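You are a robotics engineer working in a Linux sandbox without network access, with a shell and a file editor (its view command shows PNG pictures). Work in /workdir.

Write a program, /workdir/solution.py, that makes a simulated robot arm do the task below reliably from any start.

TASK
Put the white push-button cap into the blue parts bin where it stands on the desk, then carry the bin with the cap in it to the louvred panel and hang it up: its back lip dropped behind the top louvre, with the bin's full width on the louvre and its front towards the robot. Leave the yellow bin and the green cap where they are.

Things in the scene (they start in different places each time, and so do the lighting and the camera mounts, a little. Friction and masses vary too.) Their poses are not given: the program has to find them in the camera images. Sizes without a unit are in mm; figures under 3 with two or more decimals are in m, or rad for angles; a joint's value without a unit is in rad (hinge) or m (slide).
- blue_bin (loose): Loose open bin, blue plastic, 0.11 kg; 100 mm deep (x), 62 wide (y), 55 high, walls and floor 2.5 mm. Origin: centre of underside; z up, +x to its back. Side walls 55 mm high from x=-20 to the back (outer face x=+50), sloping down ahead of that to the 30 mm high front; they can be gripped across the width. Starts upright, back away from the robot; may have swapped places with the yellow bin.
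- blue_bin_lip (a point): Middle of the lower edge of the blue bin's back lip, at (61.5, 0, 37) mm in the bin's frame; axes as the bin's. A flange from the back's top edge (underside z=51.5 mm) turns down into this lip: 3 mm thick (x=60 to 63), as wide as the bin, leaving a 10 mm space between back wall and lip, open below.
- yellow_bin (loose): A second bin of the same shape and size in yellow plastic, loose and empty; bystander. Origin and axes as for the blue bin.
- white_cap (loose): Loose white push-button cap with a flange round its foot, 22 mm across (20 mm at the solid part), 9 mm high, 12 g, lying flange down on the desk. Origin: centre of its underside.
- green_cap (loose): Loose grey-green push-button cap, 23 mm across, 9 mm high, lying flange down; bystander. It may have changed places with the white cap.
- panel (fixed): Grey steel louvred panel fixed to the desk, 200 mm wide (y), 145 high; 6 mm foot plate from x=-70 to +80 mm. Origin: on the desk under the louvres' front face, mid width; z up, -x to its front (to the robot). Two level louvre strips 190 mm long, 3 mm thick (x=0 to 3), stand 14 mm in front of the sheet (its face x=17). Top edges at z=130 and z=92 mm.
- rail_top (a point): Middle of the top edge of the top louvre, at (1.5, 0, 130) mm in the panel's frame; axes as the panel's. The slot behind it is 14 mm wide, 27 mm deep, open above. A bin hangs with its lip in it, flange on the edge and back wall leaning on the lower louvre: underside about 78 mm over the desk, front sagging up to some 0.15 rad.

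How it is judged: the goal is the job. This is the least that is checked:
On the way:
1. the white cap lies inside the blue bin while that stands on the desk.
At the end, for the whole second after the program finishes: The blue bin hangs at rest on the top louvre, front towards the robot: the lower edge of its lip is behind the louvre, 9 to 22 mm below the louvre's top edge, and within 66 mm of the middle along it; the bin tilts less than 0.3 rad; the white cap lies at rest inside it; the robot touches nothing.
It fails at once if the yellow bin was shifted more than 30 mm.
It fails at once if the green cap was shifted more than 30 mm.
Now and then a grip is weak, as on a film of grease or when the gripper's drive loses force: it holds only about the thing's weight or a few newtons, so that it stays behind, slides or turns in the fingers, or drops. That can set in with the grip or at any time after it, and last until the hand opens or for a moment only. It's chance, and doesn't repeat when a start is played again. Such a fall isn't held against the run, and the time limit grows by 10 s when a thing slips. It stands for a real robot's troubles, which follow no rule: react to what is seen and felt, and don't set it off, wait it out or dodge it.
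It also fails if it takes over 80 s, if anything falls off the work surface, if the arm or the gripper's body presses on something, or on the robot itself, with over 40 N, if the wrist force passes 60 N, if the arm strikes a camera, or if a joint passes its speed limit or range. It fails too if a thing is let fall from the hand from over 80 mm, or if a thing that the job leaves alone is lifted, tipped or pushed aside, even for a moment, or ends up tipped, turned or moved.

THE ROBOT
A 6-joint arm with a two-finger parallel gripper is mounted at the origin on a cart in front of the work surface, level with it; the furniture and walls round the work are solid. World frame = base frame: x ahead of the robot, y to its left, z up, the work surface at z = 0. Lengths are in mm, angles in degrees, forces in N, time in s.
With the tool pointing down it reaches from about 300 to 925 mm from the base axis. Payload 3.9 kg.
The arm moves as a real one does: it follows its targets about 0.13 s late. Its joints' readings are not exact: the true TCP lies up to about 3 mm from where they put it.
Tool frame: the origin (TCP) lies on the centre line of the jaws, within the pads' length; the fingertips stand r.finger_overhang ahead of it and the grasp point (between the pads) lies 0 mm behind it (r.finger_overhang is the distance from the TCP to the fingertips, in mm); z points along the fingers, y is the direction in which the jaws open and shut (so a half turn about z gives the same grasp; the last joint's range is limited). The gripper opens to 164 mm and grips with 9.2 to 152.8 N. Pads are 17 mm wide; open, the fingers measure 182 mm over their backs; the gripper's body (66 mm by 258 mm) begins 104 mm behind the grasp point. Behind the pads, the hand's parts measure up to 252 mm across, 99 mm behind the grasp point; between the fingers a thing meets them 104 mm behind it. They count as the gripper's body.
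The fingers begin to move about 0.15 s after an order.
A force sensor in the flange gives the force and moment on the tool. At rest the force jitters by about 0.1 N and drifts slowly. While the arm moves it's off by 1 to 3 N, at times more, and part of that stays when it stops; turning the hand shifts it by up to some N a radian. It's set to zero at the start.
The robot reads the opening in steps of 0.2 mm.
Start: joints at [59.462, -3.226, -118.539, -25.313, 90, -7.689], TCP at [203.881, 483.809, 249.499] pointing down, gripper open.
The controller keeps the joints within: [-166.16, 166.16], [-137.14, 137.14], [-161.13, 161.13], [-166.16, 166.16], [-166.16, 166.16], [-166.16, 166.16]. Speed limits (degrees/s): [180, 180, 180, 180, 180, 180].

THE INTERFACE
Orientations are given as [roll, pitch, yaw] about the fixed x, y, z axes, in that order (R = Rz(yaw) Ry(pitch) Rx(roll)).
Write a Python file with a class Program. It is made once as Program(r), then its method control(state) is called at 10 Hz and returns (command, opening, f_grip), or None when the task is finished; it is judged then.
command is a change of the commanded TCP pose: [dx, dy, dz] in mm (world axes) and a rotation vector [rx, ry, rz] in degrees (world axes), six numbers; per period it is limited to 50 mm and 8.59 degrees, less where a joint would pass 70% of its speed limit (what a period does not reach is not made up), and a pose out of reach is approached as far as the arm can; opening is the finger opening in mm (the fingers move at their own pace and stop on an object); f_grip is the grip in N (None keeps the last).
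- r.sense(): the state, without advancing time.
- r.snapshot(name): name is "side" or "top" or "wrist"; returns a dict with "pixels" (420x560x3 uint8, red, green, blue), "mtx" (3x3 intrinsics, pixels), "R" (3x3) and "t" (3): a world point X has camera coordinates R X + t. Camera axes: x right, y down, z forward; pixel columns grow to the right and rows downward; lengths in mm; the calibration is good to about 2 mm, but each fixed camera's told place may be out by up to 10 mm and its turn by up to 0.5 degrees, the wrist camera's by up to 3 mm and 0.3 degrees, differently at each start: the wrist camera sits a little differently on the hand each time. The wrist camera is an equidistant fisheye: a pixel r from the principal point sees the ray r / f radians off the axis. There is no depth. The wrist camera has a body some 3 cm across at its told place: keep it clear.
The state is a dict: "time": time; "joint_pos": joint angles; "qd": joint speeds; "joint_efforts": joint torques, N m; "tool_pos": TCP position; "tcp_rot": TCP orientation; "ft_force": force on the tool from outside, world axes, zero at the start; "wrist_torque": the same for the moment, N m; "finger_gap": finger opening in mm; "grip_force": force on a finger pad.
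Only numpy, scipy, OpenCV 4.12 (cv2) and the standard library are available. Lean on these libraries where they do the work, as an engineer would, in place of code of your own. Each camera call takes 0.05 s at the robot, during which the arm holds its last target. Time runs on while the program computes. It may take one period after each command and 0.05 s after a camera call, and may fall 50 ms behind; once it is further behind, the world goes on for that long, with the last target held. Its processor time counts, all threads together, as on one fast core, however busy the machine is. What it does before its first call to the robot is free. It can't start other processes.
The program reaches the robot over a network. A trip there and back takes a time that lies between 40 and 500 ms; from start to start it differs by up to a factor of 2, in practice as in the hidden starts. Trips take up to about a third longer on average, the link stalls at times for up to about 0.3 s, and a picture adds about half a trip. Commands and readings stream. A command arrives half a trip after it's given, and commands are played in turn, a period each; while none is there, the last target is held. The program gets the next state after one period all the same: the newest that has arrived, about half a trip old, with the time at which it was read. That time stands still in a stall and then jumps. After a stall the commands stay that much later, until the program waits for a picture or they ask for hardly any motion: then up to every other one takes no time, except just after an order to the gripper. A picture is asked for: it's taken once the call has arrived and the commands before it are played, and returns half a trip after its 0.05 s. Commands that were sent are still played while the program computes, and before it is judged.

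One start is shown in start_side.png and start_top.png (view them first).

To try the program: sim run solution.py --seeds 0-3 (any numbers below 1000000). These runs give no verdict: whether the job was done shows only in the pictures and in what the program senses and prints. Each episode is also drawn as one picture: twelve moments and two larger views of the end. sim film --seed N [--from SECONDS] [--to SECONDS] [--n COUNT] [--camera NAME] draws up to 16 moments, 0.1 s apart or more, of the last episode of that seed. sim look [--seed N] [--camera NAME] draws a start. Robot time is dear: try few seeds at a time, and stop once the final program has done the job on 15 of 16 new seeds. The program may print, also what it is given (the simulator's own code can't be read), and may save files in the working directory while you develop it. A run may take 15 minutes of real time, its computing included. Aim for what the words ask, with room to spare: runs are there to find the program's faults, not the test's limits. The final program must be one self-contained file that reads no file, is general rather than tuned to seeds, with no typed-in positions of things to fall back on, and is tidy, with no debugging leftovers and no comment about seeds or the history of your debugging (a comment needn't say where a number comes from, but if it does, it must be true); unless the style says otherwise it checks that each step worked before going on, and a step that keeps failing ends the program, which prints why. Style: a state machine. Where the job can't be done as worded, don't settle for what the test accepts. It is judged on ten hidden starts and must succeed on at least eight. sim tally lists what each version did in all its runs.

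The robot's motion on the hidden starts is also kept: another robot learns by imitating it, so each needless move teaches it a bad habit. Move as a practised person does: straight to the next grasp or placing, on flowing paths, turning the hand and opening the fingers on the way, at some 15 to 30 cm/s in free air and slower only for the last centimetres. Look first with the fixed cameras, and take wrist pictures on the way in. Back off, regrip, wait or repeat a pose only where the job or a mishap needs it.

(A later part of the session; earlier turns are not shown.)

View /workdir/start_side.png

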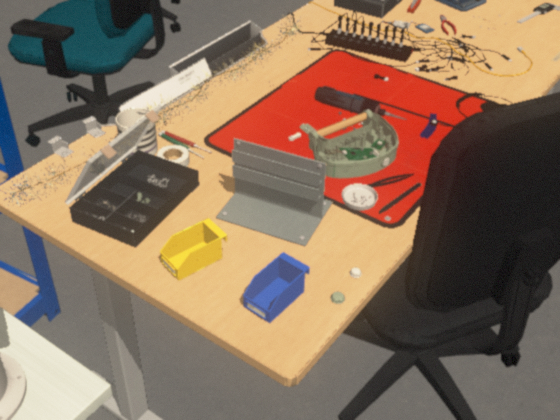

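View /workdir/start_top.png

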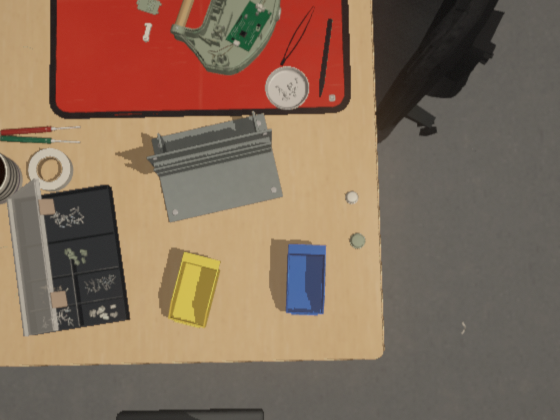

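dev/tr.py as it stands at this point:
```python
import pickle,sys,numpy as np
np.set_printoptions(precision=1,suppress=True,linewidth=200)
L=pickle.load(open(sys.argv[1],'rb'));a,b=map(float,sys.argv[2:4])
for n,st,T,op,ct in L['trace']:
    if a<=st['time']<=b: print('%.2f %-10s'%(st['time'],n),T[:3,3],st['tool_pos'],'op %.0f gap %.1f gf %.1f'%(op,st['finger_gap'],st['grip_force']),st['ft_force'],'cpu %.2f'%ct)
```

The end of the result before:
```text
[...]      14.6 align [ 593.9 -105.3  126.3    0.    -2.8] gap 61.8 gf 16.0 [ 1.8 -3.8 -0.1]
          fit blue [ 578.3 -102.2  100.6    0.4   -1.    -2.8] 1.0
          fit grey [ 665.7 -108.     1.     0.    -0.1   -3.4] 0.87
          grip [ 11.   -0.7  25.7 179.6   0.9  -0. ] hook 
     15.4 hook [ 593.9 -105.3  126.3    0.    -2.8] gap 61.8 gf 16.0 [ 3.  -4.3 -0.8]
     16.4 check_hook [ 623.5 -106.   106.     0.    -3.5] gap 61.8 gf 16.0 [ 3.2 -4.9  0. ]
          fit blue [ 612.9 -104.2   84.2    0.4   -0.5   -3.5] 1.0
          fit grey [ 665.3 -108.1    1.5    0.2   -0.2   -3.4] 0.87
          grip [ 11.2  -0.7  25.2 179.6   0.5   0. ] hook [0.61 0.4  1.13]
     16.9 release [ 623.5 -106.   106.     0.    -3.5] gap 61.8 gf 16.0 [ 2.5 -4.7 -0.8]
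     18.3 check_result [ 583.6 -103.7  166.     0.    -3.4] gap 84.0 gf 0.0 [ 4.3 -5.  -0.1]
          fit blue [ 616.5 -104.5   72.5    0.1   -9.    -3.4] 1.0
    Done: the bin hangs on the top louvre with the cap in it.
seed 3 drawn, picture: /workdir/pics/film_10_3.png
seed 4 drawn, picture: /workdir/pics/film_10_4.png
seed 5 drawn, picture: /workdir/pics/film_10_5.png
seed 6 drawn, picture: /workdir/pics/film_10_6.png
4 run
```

```bash
cd /workdir; python3 dev/tr.py data/run_7891005281.pkl 6.7 8; echo; python3 dev/tr.py data/run_7891397014.pkl 6.1 7.1; echo;  python3 dev/tr.py data/run_7891150774.pkl 0 25 | cut -c1-125
```

```text
6.79 pick_cap   [ 593.7 -346.6   14.2] [ 594.1 -346.4   15.5] op 4 gap 38.0 gf 0.0 [ 4.2 -1.9 -0.2] cpu 0.00
6.90 pick_cap   [ 593.7 -346.6   14.2] [ 594.2 -346.5   15.1] op 4 gap 31.9 gf 0.0 [ 3.9 -1.7  0.3] cpu 0.00
7.00 pick_cap   [ 593.7 -346.6   14.2] [ 594.3 -346.5   15.1] op 4 gap 18.2 gf 3.0 [ 4.  -1.8  0.4] cpu 0.00
7.10 carry_cap  [ 593.7 -346.6   16.2] [ 594.3 -346.5   15.1] op 4 gap 17.4 gf 16.0 [ 3.9 -1.9  1. ] cpu 0.02
7.19 carry_cap  [ 593.  -345.3   23.8] [ 594.3 -346.5   15.1] op 4 gap 17.4 gf 16.0 [ 3.8 -1.7  1.7] cpu 0.00
7.29 carry_cap  [ 589.7 -339.6   35.5] [ 594.3 -346.5   15.1] op 4 gap 17.4 gf 16.1 [ 4.2 -1.5  3. ] cpu 0.00
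7.38 carry_cap  [ 582.9 -327.7   47.2] [ 594.3 -346.6   15.1] op 4 gap 17.4 gf 16.1 [ 4.1 -1.6  3.3] cpu 0.00
7.49 carry_cap  [ 572.9 -310.4   57.2] [ 594.3 -346.5   15.1] op 4 gap 17.4 gf 16.0 [ 4.7 -2.   1.9] cpu 0.00
7.59 carry_cap  [ 561.7 -290.8   64.6] [ 593.8 -346.1   17.3] op 4 gap 16.5 gf 16.0 [ 4.  -3.2  0.6] cpu 0.00
7.67 carry_cap  [ 554.8 -278.7   67.8] [ 593.2 -344.9   23.5] op 4 gap 7.2 gf 0.0 [ 4.5 -2.8 -0.9] cpu 0.00
7.78 carry_cap  [ 551.9 -273.7   69.2] [ 589.7 -339.2   33.2] op 4 gap 3.9 gf 0.0 [ 4.6 -2.5 -0.5] cpu 0.00
7.89 find_cap   [ 551.9 -273.7   71. ] [ 582.7 -326.6   46.8] op 4 gap 3.5 gf 0.0 [ 5.3 -2.8  0.3] cpu 0.01
8.00 find_cap   [ 551.8 -273.8   78. ] [ 572.5 -308.6   57.2] op 4 gap 3.5 gf 0.0 [ 5.1 -2.  -0.6] cpu 0.00

6.17 pick_cap   [ 600.3 -346.9   14.2] [ 600.8 -346.9   15.3] op 4 gap 34.7 gf 0.0 [ 0.2 -1.4  0.1] cpu 0.00
6.28 pick_cap   [ 600.3 -346.9   14.2] [ 600.9 -346.9   15.2] op 4 gap 20.6 gf 0.0 [ 0.3 -1.9 -0.1] cpu 0.00
6.37 carry_cap  [ 600.3 -346.9   15.9] [ 600.9 -346.8   15.2] op 4 gap 17.6 gf 16.0 [-0.2 -1.6  0.8] cpu 0.02
6.47 carry_cap  [ 599.7 -346.7   22.9] [ 600.9 -346.9   15.2] op 4 gap 17.6 gf 16.0 [-0.7 -1.5  1.6] cpu 0.00
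6.58 carry_cap  [ 596.8 -345.1   35.2] [ 601.  -346.8   15.1] op 4 gap 18.7 gf 0.5 [ 0.3 -1.6  0.4] cpu 0.00
6.66 carry_cap  [ 589.4 -341.4   48.7] [ 601.  -346.8   15.1] op 4 gap 18.7 gf 0.3 [ 0.2 -1.3  0.3] cpu 0.00
6.78 carry_cap  [ 577.4 -335.2   60.5] [ 600.3 -346.4   16.8] op 4 gap 18.4 gf 0.3 [ 0.4 -2.1 -1.6] cpu 0.00
6.88 carry_cap  [ 567.4 -330.2   66.2] [ 599.4 -345.6   23.8] op 4 gap 10.0 gf 0.0 [ 0.6 -2.3 -2.4] cpu 0.00
6.98 carry_cap  [ 563.3 -328.1   68.6] [ 596.4 -343.7   35.5] op 4 gap 4.3 gf 0.0 [ 1.7 -2.2 -1.1] cpu 0.00
7.05 find_cap   [ 563.3 -328.1   70.5] [ 592.3 -341.5   44.3] op 4 gap 3.7 gf 0.0 [ 2.1 -2.6 -0.5] cpu 0.02

0.31 reach_cap  [204.4 481.4 249. ] [203.7 483.4 249.1] op 38 gap 164.1 gf 0.0 [-0.1 -0.1 -0. ] cpu 1.75
1.20 reach_cap  [207.1 473.9 249. ] [203.6 483.4 249. ] op 38 gap 164.1 gf 0.0 [ 0.1 -0.   0.2] cpu 0.00
1.30 reach_cap  [212.4 459.1 248.9] [203.7 483.5 249.1] op 38 gap 164.1 gf 0.0 [-0.1  0.1  0.2] cpu 0.00
1.40 reach_cap  [220.2 436.9 248.7] [203.7 483.5 249.1] op 38 gap 164.1 gf 0.0 [-0.1 -0.1  0.3] cpu 0.00
1.49 reach_cap  [229.6 410.5 248.2] [203.8 483.4 249.4] op 38 gap 164.1 gf 0.0 [-0.4  0.7  0.3] cpu 0.00
1.60 reach_cap  [239.3 383.3 247.4] [205.1 480.3 249.7] op 38 gap 158.0 gf 0.0 [-0.9  0.7  0.5] cpu 0.00
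1.69 reach_cap  [249.  356.1 246.3] [207.9 472.8 249.7] op 38 gap 145.6 gf 0.0 [-1.4  1.4 -0.3] cpu 0.00
1.81 reach_cap  [258.7 328.9 245. ] [214.4 454.9 249.6] op 38 gap 128.2 gf 0.0 [-1.   1.8 -0.2] cpu 0.00
1.90 reach_cap  [268.3 301.7 243.4] [221.7 435.  249.4] op 38 gap 114.6 gf 0.0 [-0.8  1.5 -0.3] cpu 0.00
2.01 reach_cap  [278.  274.6 241.5] [231.7 407.4 249. ] op 38 gap 98.5 gf 0.0 [-0.1  0.4 -0.3] cpu 0.00
2.10 reach_cap  [287.7 247.4 239.3] [240.5 382.9 248.3] op 38 gap 84.8 gf 0.0 [-0.6  0.8  0.1] cpu 0.00
2.18 reach_cap  [297.3 220.3 236.8] [248.6 360.3 247.5] op 38 gap 72.5 gf 0.0 [ 0.   0.5 -1. ] cpu 0.00
2.29 reach_cap  [306.9 193.2 234. ] [258.6 332.1 246. ] op 38 gap 56.2 gf 0.0 [-0.3  1.1  0.2] cpu 0.00
2.40 reach_cap  [316.6 166.1 230.9] [268.8 303.5 244.4] op 38 gap 41.4 gf 0.0 [ 0.3  0.9 -1.1] cpu 0.00
2.49 reach_cap  [326.2 139.1 227.4] [277.6 278.8 242.6] op 38 gap 38.4 gf 0.0 [ 0.9 -1.1  0.5] cpu 0.00
2.60 reach_cap  [335.8 112.1 223.6] [288.1 249.5 240.3] op 38 gap 38.0 gf 0.0 [ 0.8 -0.7  0.8] cpu 0.00
2.68 reach_cap  [345.4  85.2 219.5] [296.1 226.9 238.2] op 38 gap 38.0 gf 0.0 [0.7 0.  0.1] cpu 0.00
2.81 reach_cap  [354.9  58.3 215. ] [308.1 193.1 234.7] op 38 gap 38.0 gf 0.0 [ 0.8 -2.   0.5] cpu 0.00
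2.88 reach_cap  [364.5  31.5 210.1] [315.2 172.8 232.2] op 38 gap 38.0 gf 0.0 [ 0.7 -0.8 -0.2] cpu 0.00
3.00 reach_cap  [374.    4.7 204.8] [326.  141.3 227.9] op 38 gap 38.0 gf 0.0 [ 1.1 -0.7 -0.4] cpu 0.00
3.10 reach_cap  [383.5 -22.  199.2] [335.7 114.4 224.5] op 38 gap 38.0 gf 0.0 [1.6 0.1 0.8] cpu 0.00
3.18 reach_cap  [392.9 -48.6 193.1] [343.7  92.  221.2] op 38 gap 38.0 gf 0.0 [2.2 0.1 1.5] cpu 0.00
3.30 reach_cap  [402.4 -75.1 186.6] [354.9  60.7 216.1] op 38 gap 38.0 gf 0.0 [ 1.6 -1.6  0.1] cpu 0.00
3.39 reach_cap  [ 411.8 -101.6  179.7] [363.6  36.2 211.7] op 38 gap 38.0 gf 0.0 [ 2.4 -1.   0. ] cpu 0.00
3.50 reach_cap  [ 421.1 -127.9  172.3] [373.8   7.2 206. ] op 38 gap 38.0 gf 0.0 [ 3.  -1.9  0.3] cpu 0.00
3.59 reach_cap  [ 430.5 -154.1  164.5] [381.7 -17.1 200. ] op 38 gap 38.0 gf 0.0 [ 1.6 -2.1 -0. ] cpu 0.00
3.69 reach_cap  [ 439.7 -180.2  156.3] [391.  -43.6 193.9] op 38 gap 38.0 gf 0.0 [ 1.6 -2.   0.3] cpu 0.00
3.79 reach_cap  [ 449.  -206.1  147.5] [400.4 -70.1 187.6] op 38 gap 38.0 gf 0.0 [ 2.4 -2.1  0.6] cpu 0.00
3.91 reach_cap  [ 458.1 -231.9  138.3] [ 411.3 -100.8  179.7] op 38 gap 38.0 gf 0.0 [ 2.2 -2.  -0.3] cpu 0.00
4.00 reach_cap  [ 467.3 -257.5  128.5] [ 419.9 -125.   173.1] op 38 gap 38.0 gf 0.0 [ 2.5 -2.6  0.7] cpu 0.00
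4.08 reach_cap  [ 476.3 -283.   118.3] [ 427.6 -146.7  166.7] op 38 gap 38.0 gf 0.0 [ 1.4 -3.9  0.3] cpu 0.00
4.21 reach_cap  [ 485.  -307.5  107.8] [ 439.2 -179.4  156.5] op 38 gap 38.0 gf 0.0 [ 2.1 -3.1  0.8] cpu 0.00
4.29 reach_cap  [ 492.3 -327.9   98.7] [ 446.9 -201.   149.3] op 38 gap 38.0 gf 0.0 [ 2.8 -3.1  0.8] cpu 0.00
4.41 reach_cap  [ 497.1 -341.5   92.3] [ 457.6 -231.1  138.7] op 38 gap 38.0 gf 0.0 [ 2.4 -3.1  0.2] cpu 0.00
4.48 reach_cap  [ 499.6 -348.4   89.1] [ 464.4 -250.3  131.5] op 38 gap 38.0 gf 0.0 [ 2.9 -3.7 -0.2] cpu 0.00
4.61 reach_cap  [ 500.2 -350.2   88.2] [ 475.6 -282.   118.8] op 38 gap 38.0 gf 0.0 [ 2.6 -4.1  0.5] cpu 0.00
4.69 pick_cap   [ 501.4 -350.1   87. ] [ 482.6 -301.9  110.4] op 38 gap 38.0 gf 0.0 [ 2.5 -4.7  0.5] cpu 0.03
5.25 pick_cap   [ 505.9 -349.6   82. ] [ 500.1 -349.4   88.8] op 38 gap 38.0 gf 0.0 [ 2.4 -4.4  0. ] cpu 0.00
5.33 pick_cap   [ 514.3 -348.7   71.3] [ 500.3 -349.6   88.9] op 38 gap 38.0 gf 0.0 [ 1.9 -4.   0.1] cpu 0.00
5.42 pick_cap   [ 523.8 -347.7   55.2] [ 500.3 -349.6   88.8] op 38 gap 38.0 gf 0.0 [ 2.1 -3.8  0.6] cpu 0.00
5.54 pick_cap   [ 529.9 -347.    38.9] [ 500.8 -350.    88.2] op 38 gap 38.0 gf 0.0 [ 2.4 -4.3  0.6] cpu 0.00
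5.65 pick_cap   [ 532.3 -346.8   27.4] [ 502.  -350.2   86.7] op 38 gap 38.0 gf 0.0 [ 2.2 -4.4  1. ] cpu 0.00
5.75 pick_cap   [ 533.  -346.7   19.9] [ 506.4 -349.9   82. ] op 38 gap 38.0 gf 0.0 [ 1.  -4.1  1.8] cpu 0.00
5.82 pick_cap   [ 533.2 -346.7   15.6] [ 511.2 -349.4   76. ] op 38 gap 38.0 gf 0.0 [ 1.5 -4.6  2. ] cpu 0.00
5.95 pick_cap   [ 533.2 -346.7   14.2] [ 522.3 -348.    57.6] op 38 gap 38.0 gf 0.0 [ 3.3 -3.5  0.5] cpu 0.00
6.02 pick_cap   [ 533.2 -346.7   14.2] [ 526.6 -347.4   47.1] op 4 gap 38.0 gf 0.0 [ 3.1 -4.7 -0.1] cpu 0.00
6.12 pick_cap   [ 533.2 -346.7   14.2] [ 530.5 -346.6   33.6] op 4 gap 38.0 gf 0.0 [ 2.6 -4.6 -0.5] cpu 0.00
6.22 pick_cap   [ 533.2 -346.7   14.2] [ 532.4 -346.3   23.6] op 4 gap 38.0 gf 0.0 [ 2.6 -4.1 -0.3] cpu 0.00
6.30 pick_cap   [ 533.2 -346.7   14.2] [ 533.  -346.5   19.4] op 4 gap 38.0 gf 0.0 [ 2.6 -4.  -0.4] cpu 0.00
6.43 pick_cap   [ 533.2 -346.7   14.2] [ 533.7 -346.7   15.9] op 4 gap 38.0 gf 0.0 [ 2.2 -4.6  0.2] cpu 0.00
6.55 pick_cap   [ 533.2 -346.7   14.2] [ 533.9 -346.8   15.4] op 4 gap 33.9 gf 0.0 [ 2.  -4.8  0.2] cpu 0.00
6.63 pick_cap   [ 533.2 -346.7   14.2] [ 534.  -346.8   15.3] op 4 gap 23.0 gf 0.0 [ 2.5 -4.6  0.1] cpu 0.00
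6.72 carry_cap  [ 533.2 -346.7   16.1] [ 534.  -346.7   15.3] op 4 gap 17.6 gf 16.0 [ 2.4 -4.7  0.6] cpu 0.02
6.84 carry_cap  [ 533.2 -346.4   23.5] [ 533.9 -346.8   15.2] op 4 gap 17.6 gf 16.0 [ 2.8 -5.2  1.4] cpu 0.00
6.95 carry_cap  [ 533.4 -344.9   38.2] [ 533.9 -346.7   15.2] op 4 gap 17.6 gf 16.0 [ 3.2 -5.3  2.5] cpu 0.00
7.03 carry_cap  [ 533.8 -340.1   55.9] [ 533.9 -346.7   15.2] op 4 gap 17.6 gf 16.1 [ 3.4 -5.7  3. ] cpu 0.00
7.13 carry_cap  [ 534.6 -331.6   70.2] [ 533.9 -346.7   15.2] op 4 gap 17.6 gf 16.1 [ 3.7 -5.8  3.4] cpu 0.00
7.22 carry_cap  [ 535.6 -320.1   79.5] [ 533.1 -346.    15.5] op 4 gap 17.6 gf 16.0 [ 2.3 -4.2 -1.5] cpu 0.00
7.34 carry_cap  [ 537.  -305.    84.3] [ 532.1 -344.8   21.9] op 4 gap 17.6 gf 16.0 [ 2.3 -4.8 -1.8] cpu 0.00
7.43 carry_cap  [ 538.7 -285.1   85. ] [ 532.3 -343.5   33.6] op 4 gap 17.6 gf 16.0 [ 2.9 -4.3 -0.8] cpu 0.00
7.55 carry_cap  [ 539.9 -262.3   85. ] [ 533.3 -338.9   52.5] op 4 gap 17.6 gf 16.0 [ 2.6 -5.5 -0.2] cpu 0.00
7.64 carry_cap  [ 540.2 -239.2   85. ] [ 534.8 -332.4   66.4] op 4 gap 17.6 gf 16.0 [ 3.4 -5.5 -0.1] cpu 0.00
7.71 carry_cap  [ 539.6 -216.    85. ] [ 535.8 -325.9   74.3] op 4 gap 17.6 gf 16.0 [ 2.7 -4.9  1.5] cpu 0.00
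7.84 carry_cap  [ 538. -193.   85.] [ 537.4 -307.1   83. ] op 4 gap 17.6 gf 16.0 [ 2.3 -5.7  1.2] cpu 0.00
7.93 carry_cap  [ 532.9 -170.5   85. ] [ 538.3 -289.6   84.4] op 4 gap 17.6 gf 16.0 [ 2.9 -5.6  0.6] cpu 0.00
8.05 carry_cap  [ 523.9 -149.2   85. ] [ 539.7 -264.2   84.8] op 4 gap 17.6 gf 16.0 [ 3.  -5.1 -0.2] cpu 0.00
8.14 carry_cap  [ 512.7 -129.    85. ] [ 540.  -243.2   84.9] op 4 gap 17.6 gf 16.0 [ 2.5 -5.4  0.2] cpu 0.00
8.25 carry_cap  [ 499.8 -109.8   85. ] [ 539.6 -218.2   84.9] op 4 gap 17.6 gf 16.0 [ 3.7 -4.4 -1.6] cpu 0.00
8.29 carry_cap  [487.2 -93.3  85. ] [ 539.  -208.5   84.9] op 4 gap 17.6 gf 16.0 [ 2.9 -4.8 -0.6] cpu 0.00
8.45 carry_cap  [477.8 -81.8  85. ] [ 532.7 -172.7   85. ] op 4 gap 17.6 gf 16.0 [ 3.2 -4.2  0. ] cpu 0.00
8.55 carry_cap  [473.  -76.1  85. ] [ 524.5 -151.2   85. ] op 4 gap 17.6 gf 16.0 [ 3.1 -4.5  0.5] cpu 0.00
8.63 carry_cap  [471.7 -74.7  85. ] [ 515.7 -134.2   85. ] op 4 gap 17.6 gf 16.0 [ 3.2 -4.7 -0.4] cpu 0.00
8.73 place_cap  [473.1 -74.6  83.7] [ 503.6 -114.9   85.1] op 4 gap 17.6 gf 16.0 [ 2.9 -4.1  0.7] cpu 0.03
9.27 place_cap  [478.3 -74.4  78.5] [472.1 -74.5  85.4] op 4 gap 17.6 gf 16.0 [ 3.  -5.4 -0.3] cpu 0.00
9.41 place_cap  [484.  -74.1  70.2] [471.9 -74.5  85.4] op 4 gap 17.6 gf 16.0 [ 3.4 -5.3 -0.1] cpu 0.00
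9.51 place_cap  [485.  -73.9  59.8] [471.9 -74.5  85.4] op 4 gap 17.6 gf 16.0 [ 3.2 -5.4 -0.3] cpu 0.00
9.61 place_cap  [485.  -73.8  46. ] [472.1 -74.4  85.5] op 4 gap 17.6 gf 16.0 [ 3.3 -5.6  0.5] cpu 0.00
9.72 place_cap  [485.  -73.8  33.1] [473.2 -74.1  83.5] op 4 gap 17.6 gf 16.0 [ 1.9 -4.7 -0.1] cpu 0.00
9.78 place_cap  [485.  -73.8  24.9] [476.  -74.   80.8] op 4 gap 17.6 gf 16.0 [ 2.1 -4.4  1.1] cpu 0.00
9.92 place_cap  [485.  -73.8  20.2] [482.5 -73.8  71.3] op 4 gap 17.6 gf 16.0 [ 2.7 -3.8  0.9] cpu 0.00
10.01 place_cap  [485.  -73.8  18.7] [485.4 -73.9  62.5] op 4 gap 17.6 gf 16.0 [ 3.3 -4.3  1.4] cpu 0.00
10.12 place_cap  [485.  -73.8  18.7] [486.3 -73.8  49. ] op 26 gap 17.6 gf 16.0 [ 2.9 -4.5  0.8] cpu 0.00
10.20 place_cap  [485.  -73.8  18.7] [486.2 -73.7  38.6] op 26 gap 17.6 gf 16.0 [ 2.9 -4.9 -0.4] cpu 0.00
10.30 place_cap  [485.  -73.8  18.7] [486.  -73.6  29. ] op 26 gap 17.6 gf 16.0 [ 2.9 -4.7 -0.4] cpu 0.00
10.41 place_cap  [485.  -73.8  18.7] [485.7 -73.6  22.8] op 26 gap 17.6 gf 16.0 [ 2.  -4.7 -0.4] cpu 0.00
10.48 place_cap  [485.  -73.8  18.7] [485.6 -73.5  20.6] op 26 gap 17.6 gf 16.0 [ 2.9 -3.9  0. ] cpu 0.00
10.62 place_cap  [485.  -73.8  20.5] [485.5 -73.5  19.6] op 26 gap 21.7 gf 0.0 [ 2.8 -4.3  0.7] cpu 0.00
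10.66 place_cap  [484.6 -73.8  27.5] [485.5 -73.5  19.5] op 26 gap 24.3 gf 0.0 [ 2.6 -4.4  0.9] cpu 0.00
10.82 place_cap  [482.4 -73.8  41.4] [485.4 -73.4  19.4] op 26 gap 26.0 gf 0.0 [ 2.6 -4.3  0.9] cpu 0.00
10.91 place_cap  [477.9 -73.9  58.5] [485.3 -73.4  19.3] op 26 gap 26.0 gf 0.0 [ 2.2 -4.6  0.8] cpu 0.00
11.01 place_cap  [473.2 -74.1  71.8] [485.3 -73.4  19.3] op 26 gap 26.0 gf 0.0 [ 2.3 -4.3  0.6] cpu 0.00
11.11 place_cap  [470.7 -74.1  78.4] [484.8 -73.3  20.1] op 26 gap 26.0 gf 0.0 [ 2.8 -4.7 -0.2] cpu 0.00
11.21 place_cap  [470.  -74.1  80. ] [483.5 -72.9  24.6] op 26 gap 26.0 gf 0.0 [ 3.3 -4.7 -1.8] cpu 0.00
11.31 check_bin  [470.  -74.1  80. ] [482.2 -72.6  35.4] op 84 gap 26.0 gf 0.0 [ 3.6 -4.3 -1.8] cpu 0.00
11.41 pick_bin   [470.  -74.1  80. ] [479.2 -72.6  50.4] op 84 gap 26.0 gf 0.0 [ 2.8 -4.4  0.2] cpu 0.03
12.00 pick_bin   [470.  -74.1  80. ] [470.  -73.6  80.1] op 84 gap 51.9 gf 0.0 [ 2.5 -4.3 -0.3] cpu 0.00
12.09 pick_bin   [470.5 -74.1  78.6] [470.  -73.7  80.2] op 84 gap 65.5 gf 0.0 [ 2.6 -4.4 -0.3] cpu 0.00
12.19 pick_bin   [471.8 -74.   72.8] [470.1 -73.7  80.3] op 84 gap 79.6 gf 0.0 [ 2.6 -4.3 -0.4] cpu 0.00
12.22 pick_bin   [473.1 -73.9  61.2] [470.1 -73.7  80.3] op 84 gap 81.8 gf 0.0 [ 2.6 -4.4 -0.2] cpu 0.00
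12.36 pick_bin   [473.7 -73.9  47.8] [470.2 -73.8  80.4] op 84 gap 83.8 gf 0.0 [ 2.6 -4.9 -0.3] cpu 0.00
12.49 pick_bin   [473.9 -73.9  37.7] [470.2 -73.8  80.2] op 84 gap 84.0 gf 0.0 [ 2.7 -4.6  0.1] cpu 0.00
12.60 pick_bin   [474.  -73.9  31.2] [471.1 -74.1  79. ] op 84 gap 84.0 gf 0.0 [ 2.6 -4.8  0.9] cpu 0.00
12.68 pick_bin   [474.  -73.9  27.3] [472.8 -74.5  75.6] op 84 gap 84.0 gf 0.0 [ 2.6 -4.9  1.7] cpu 0.00
12.77 pick_bin   [474.  -73.9  26. ] [473.9 -74.6  68.2] op 84 gap 84.0 gf 0.0 [ 2.7 -5.1  1.2] cpu 0.00
12.85 pick_bin   [474.  -73.9  26. ] [474.6 -74.5  58.3] op 47 gap 84.0 gf 0.0 [ 1.9 -4.5  0.2] cpu 0.00
13.01 pick_bin   [474.  -73.9  26. ] [474.9 -74.4  41. ] op 47 gap 84.0 gf 0.0 [ 2.1 -4.8 -0.6] cpu 0.00
13.09 pick_bin   [474.  -73.9  26. ] [474.9 -74.4  34.8] op 47 gap 84.0 gf 0.0 [ 3.  -4.8 -0.2] cpu 0.00
13.20 pick_bin   [474.  -73.9  26. ] [474.7 -74.1  29.6] op 47 gap 84.0 gf 0.0 [ 2.8 -4.2 -0.5] cpu 0.00
13.30 pick_bin   [474.  -73.9  26. ] [474.5 -73.9  27.4] op 47 gap 84.0 gf 0.0 [ 2.8 -4.8 -0.2] cpu 0.00
13.41 pick_bin   [474.  -73.9  26. ] [474.4 -73.7  26.8] op 47 gap 79.9 gf 0.0 [ 2.7 -4.9  0.4] cpu 0.00
13.50 pick_bin   [474.  -73.9  26. ] [474.4 -73.6  26.7] op 47 gap 67.9 gf 0.0 [ 2.6 -4.8  0.3] cpu 0.00
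13.59 carry_bin  [474.  -73.9  28. ] [474.4 -73.6  26.7] op 47 gap 61.8 gf 16.0 [ 2.5 -5.2  1.4] cpu 0.04
13.70 carry_bin  [474.3 -73.9  35.8] [474.4 -73.6  26.7] op 47 gap 61.8 gf 16.0 [ 2.1 -5.4  2.4] cpu 0.00
13.78 carry_bin  [476.2 -74.4  51.5] [474.4 -73.6  26.7] op 47 gap 61.8 gf 16.0 [ 1.7 -5.5  3.8] cpu 0.00
13.88 carry_bin  [482.  -76.   71.2] [474.4 -73.6  26.7] op 47 gap 61.8 gf 16.0 [ 1.6 -5.6  4.7] cpu 0.00
14.00 carry_bin  [492.5 -78.7  89.4] [474.3 -73.6  26.7] op 47 gap 61.8 gf 16.0 [ 3.6 -4.9 -0.4] cpu 0.00
14.08 carry_bin  [507.3 -82.6 103.9] [473.3 -73.3  27.4] op 47 gap 61.8 gf 16.0 [ 2.8 -4.8 -2.5] cpu 0.00
14.15 carry_bin  [526.5 -87.6 114.8] [472.6 -73.1  30.3] op 47 gap 61.8 gf 16.0 [ 2.2 -4.2 -2.6] cpu 0.00
14.30 carry_bin  [548.4 -93.4 121.8] [475.2 -73.7  48. ] op 47 gap 61.8 gf 16.0 [ 1.5 -4.1 -1.9] cpu 0.00
14.39 carry_bin  [569.2 -98.9 125.1] [480.2 -75.   64.1] op 47 gap 61.8 gf 16.0 [ 0.6 -4.4 -1.1] cpu 0.00
14.50 carry_bin  [ 584.4 -102.8  126.2] [490.6 -77.7  83.4] op 47 gap 61.8 gf 16.0 [ 2.  -4.4 -0.8] cpu 0.00
14.59 carry_bin  [ 592.  -104.8  126.3] [503.1 -81.   97.5] op 47 gap 61.8 gf 16.0 [ 1.8 -3.8 -0.1] cpu 0.00
14.59 carry_bin  [ 593.9 -105.3  126.3] [503.1 -81.   97.5] op 47 gap 61.8 gf 16.0 [ 1.8 -3.8 -0.1] cpu 0.00
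14.59 hook       [ 595.6 -105.2  126.5] [503.1 -81.   97.5] op 47 gap 61.8 gf 16.0 [ 1.8 -3.8 -0.1] cpu 0.04
15.52 hook       [ 600.5 -105.   126.8] [ 593.8 -104.9  126.7] op 47 gap 61.8 gf 16.0 [ 2.5 -4.6 -0.7] cpu 0.00
15.60 hook       [ 607.  -105.1  127. ] [ 593.9 -104.9  126.7] op 47 gap 61.8 gf 16.0 [ 2.4 -4.3 -1.2] cpu 0.00
15.72 hook       [ 613.4 -105.4  127. ] [ 594.  -105.   126.7] op 47 gap 61.8 gf 16.0 [ 2.7 -4.2 -1.1] cpu 0.00
15.82 hook       [ 619.4 -105.8  126.8] [ 594.4 -105.   126.8] op 47 gap 61.8 gf 16.0 [ 2.5 -4.5 -1.1] cpu 0.00
15.92 hook       [ 623.3 -106.   123.6] [ 596.3 -104.9  127. ] op 47 gap 61.8 gf 16.0 [ 2.  -4.6 -1.2] cpu 0.00
16.02 hook       [ 623.5 -106.   117.8] [ 601.1 -104.7  127.3] op 47 gap 61.8 gf 16.0 [ 1.9 -4.8 -0.6] cpu 0.00
16.12 hook       [ 623.5 -106.   111.7] [ 607.  -104.8  127.5] op 47 gap 61.8 gf 16.0 [ 1.9 -4.7 -0.1] cpu 0.00
16.21 hook       [ 623.5 -106.   107.5] [ 612.2 -105.1  127.5] op 47 gap 61.8 gf 16.0 [ 2.4 -5.  -0.7] cpu 0.00
16.31 hook       [ 623.5 -106.   106. ] [ 618.1 -105.4  127. ] op 47 gap 61.8 gf 16.0 [ 2.4 -4.9 -0.6] cpu 0.00
16.38 release    [ 623.5 -106.   106. ] [ 621.2 -105.5  125. ] op 84 gap 61.8 gf 16.0 [ 3.2 -4.9  0. ] cpu 0.05
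16.97 release    [ 623.5 -106.   106. ] [ 623.8 -105.8  106.7] op 84 gap 61.8 gf 16.0 [ 2.5 -4.9 -0.8] cpu 0.00
17.05 release    [ 623.5 -106.   106. ] [ 623.8 -105.8  106.7] op 84 gap 61.8 gf 16.0 [ 2.6 -4.8 -0.5] cpu 0.00
17.05 release    [ 623.5 -106.   106. ] [ 623.8 -105.8  106.7] op 84 gap 61.8 gf 16.0 [ 2.6 -4.8 -0.5] cpu 0.00
17.27 release    [ 623.5 -106.   106. ] [ 623.7 -105.8  106.5] op 84 gap 61.8 gf 16.0 [ 2.7 -4.9 -0.7] cpu 0.00
17.36 release    [ 623.5 -106.   106. ] [ 623.8 -105.8  106.6] op 84 gap 67.1 gf 0.0 [ 2.5 -4.8  0.5] cpu 0.00
17.48 release    [ 623.5 -106.   107.5] [ 623.8 -105.7  106.6] op 84 gap 81.6 gf 0.0 [ 2.8 -4.8  0.3] cpu 0.00
17.54 release    [ 622.6 -106.   113.5] [ 623.8 -105.8  106.6] op 84 gap 83.3 gf 0.0 [ 2.6 -4.7  0.4] cpu 0.00
17.68 release    [ 618.5 -105.7  124.8] [ 623.8 -105.7  106.6] op 84 gap 84.0 gf 0.0 [ 2.8 -4.4  0. ] cpu 0.00
17.77 release    [ 609.2 -105.2  139.5] [ 623.8 -105.7  106.6] op 84 gap 84.0 gf 0.0 [ 2.7 -4.4  0.4] cpu 0.00
17.88 release    [ 597.8 -104.5  152.5] [ 623.8 -105.7  106.6] op 84 gap 84.0 gf 0.0 [ 2.7 -4.6  0.2] cpu 0.00
17.98 release    [ 589.2 -104.   161. ] [ 623.5 -105.6  106.5] op 84 gap 84.0 gf 0.0 [ 2.9 -4.7 -0.4] cpu 0.00
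18.07 release    [ 584.7 -103.8  165. ] [ 622.2 -105.2  108.4] op 84 gap 84.0 gf 0.0 [ 3.1 -5.  -1. ] cpu 0.00
18.16 release    [ 583.6 -103.7  166. ] [ 620.8 -104.8  114.4] op 84 gap 84.0 gf 0.0 [ 3.1 -6.  -1.4] cpu 0.00
18.28 check_result [ 583.6 -103.7  166. ] [ 615.8 -104.6  130.4] op 84 gap 84.0 gf 0.0 [ 4.3 -5.  -0.1] cpu 0.00
18.38 check_result [ 583.6 -103.7  166. ] [ 607.8 -104.2  143.3] op 84 gap 84.0 gf 0.0 [ 2.9 -4.8 -0. ] cpu 0.03
```

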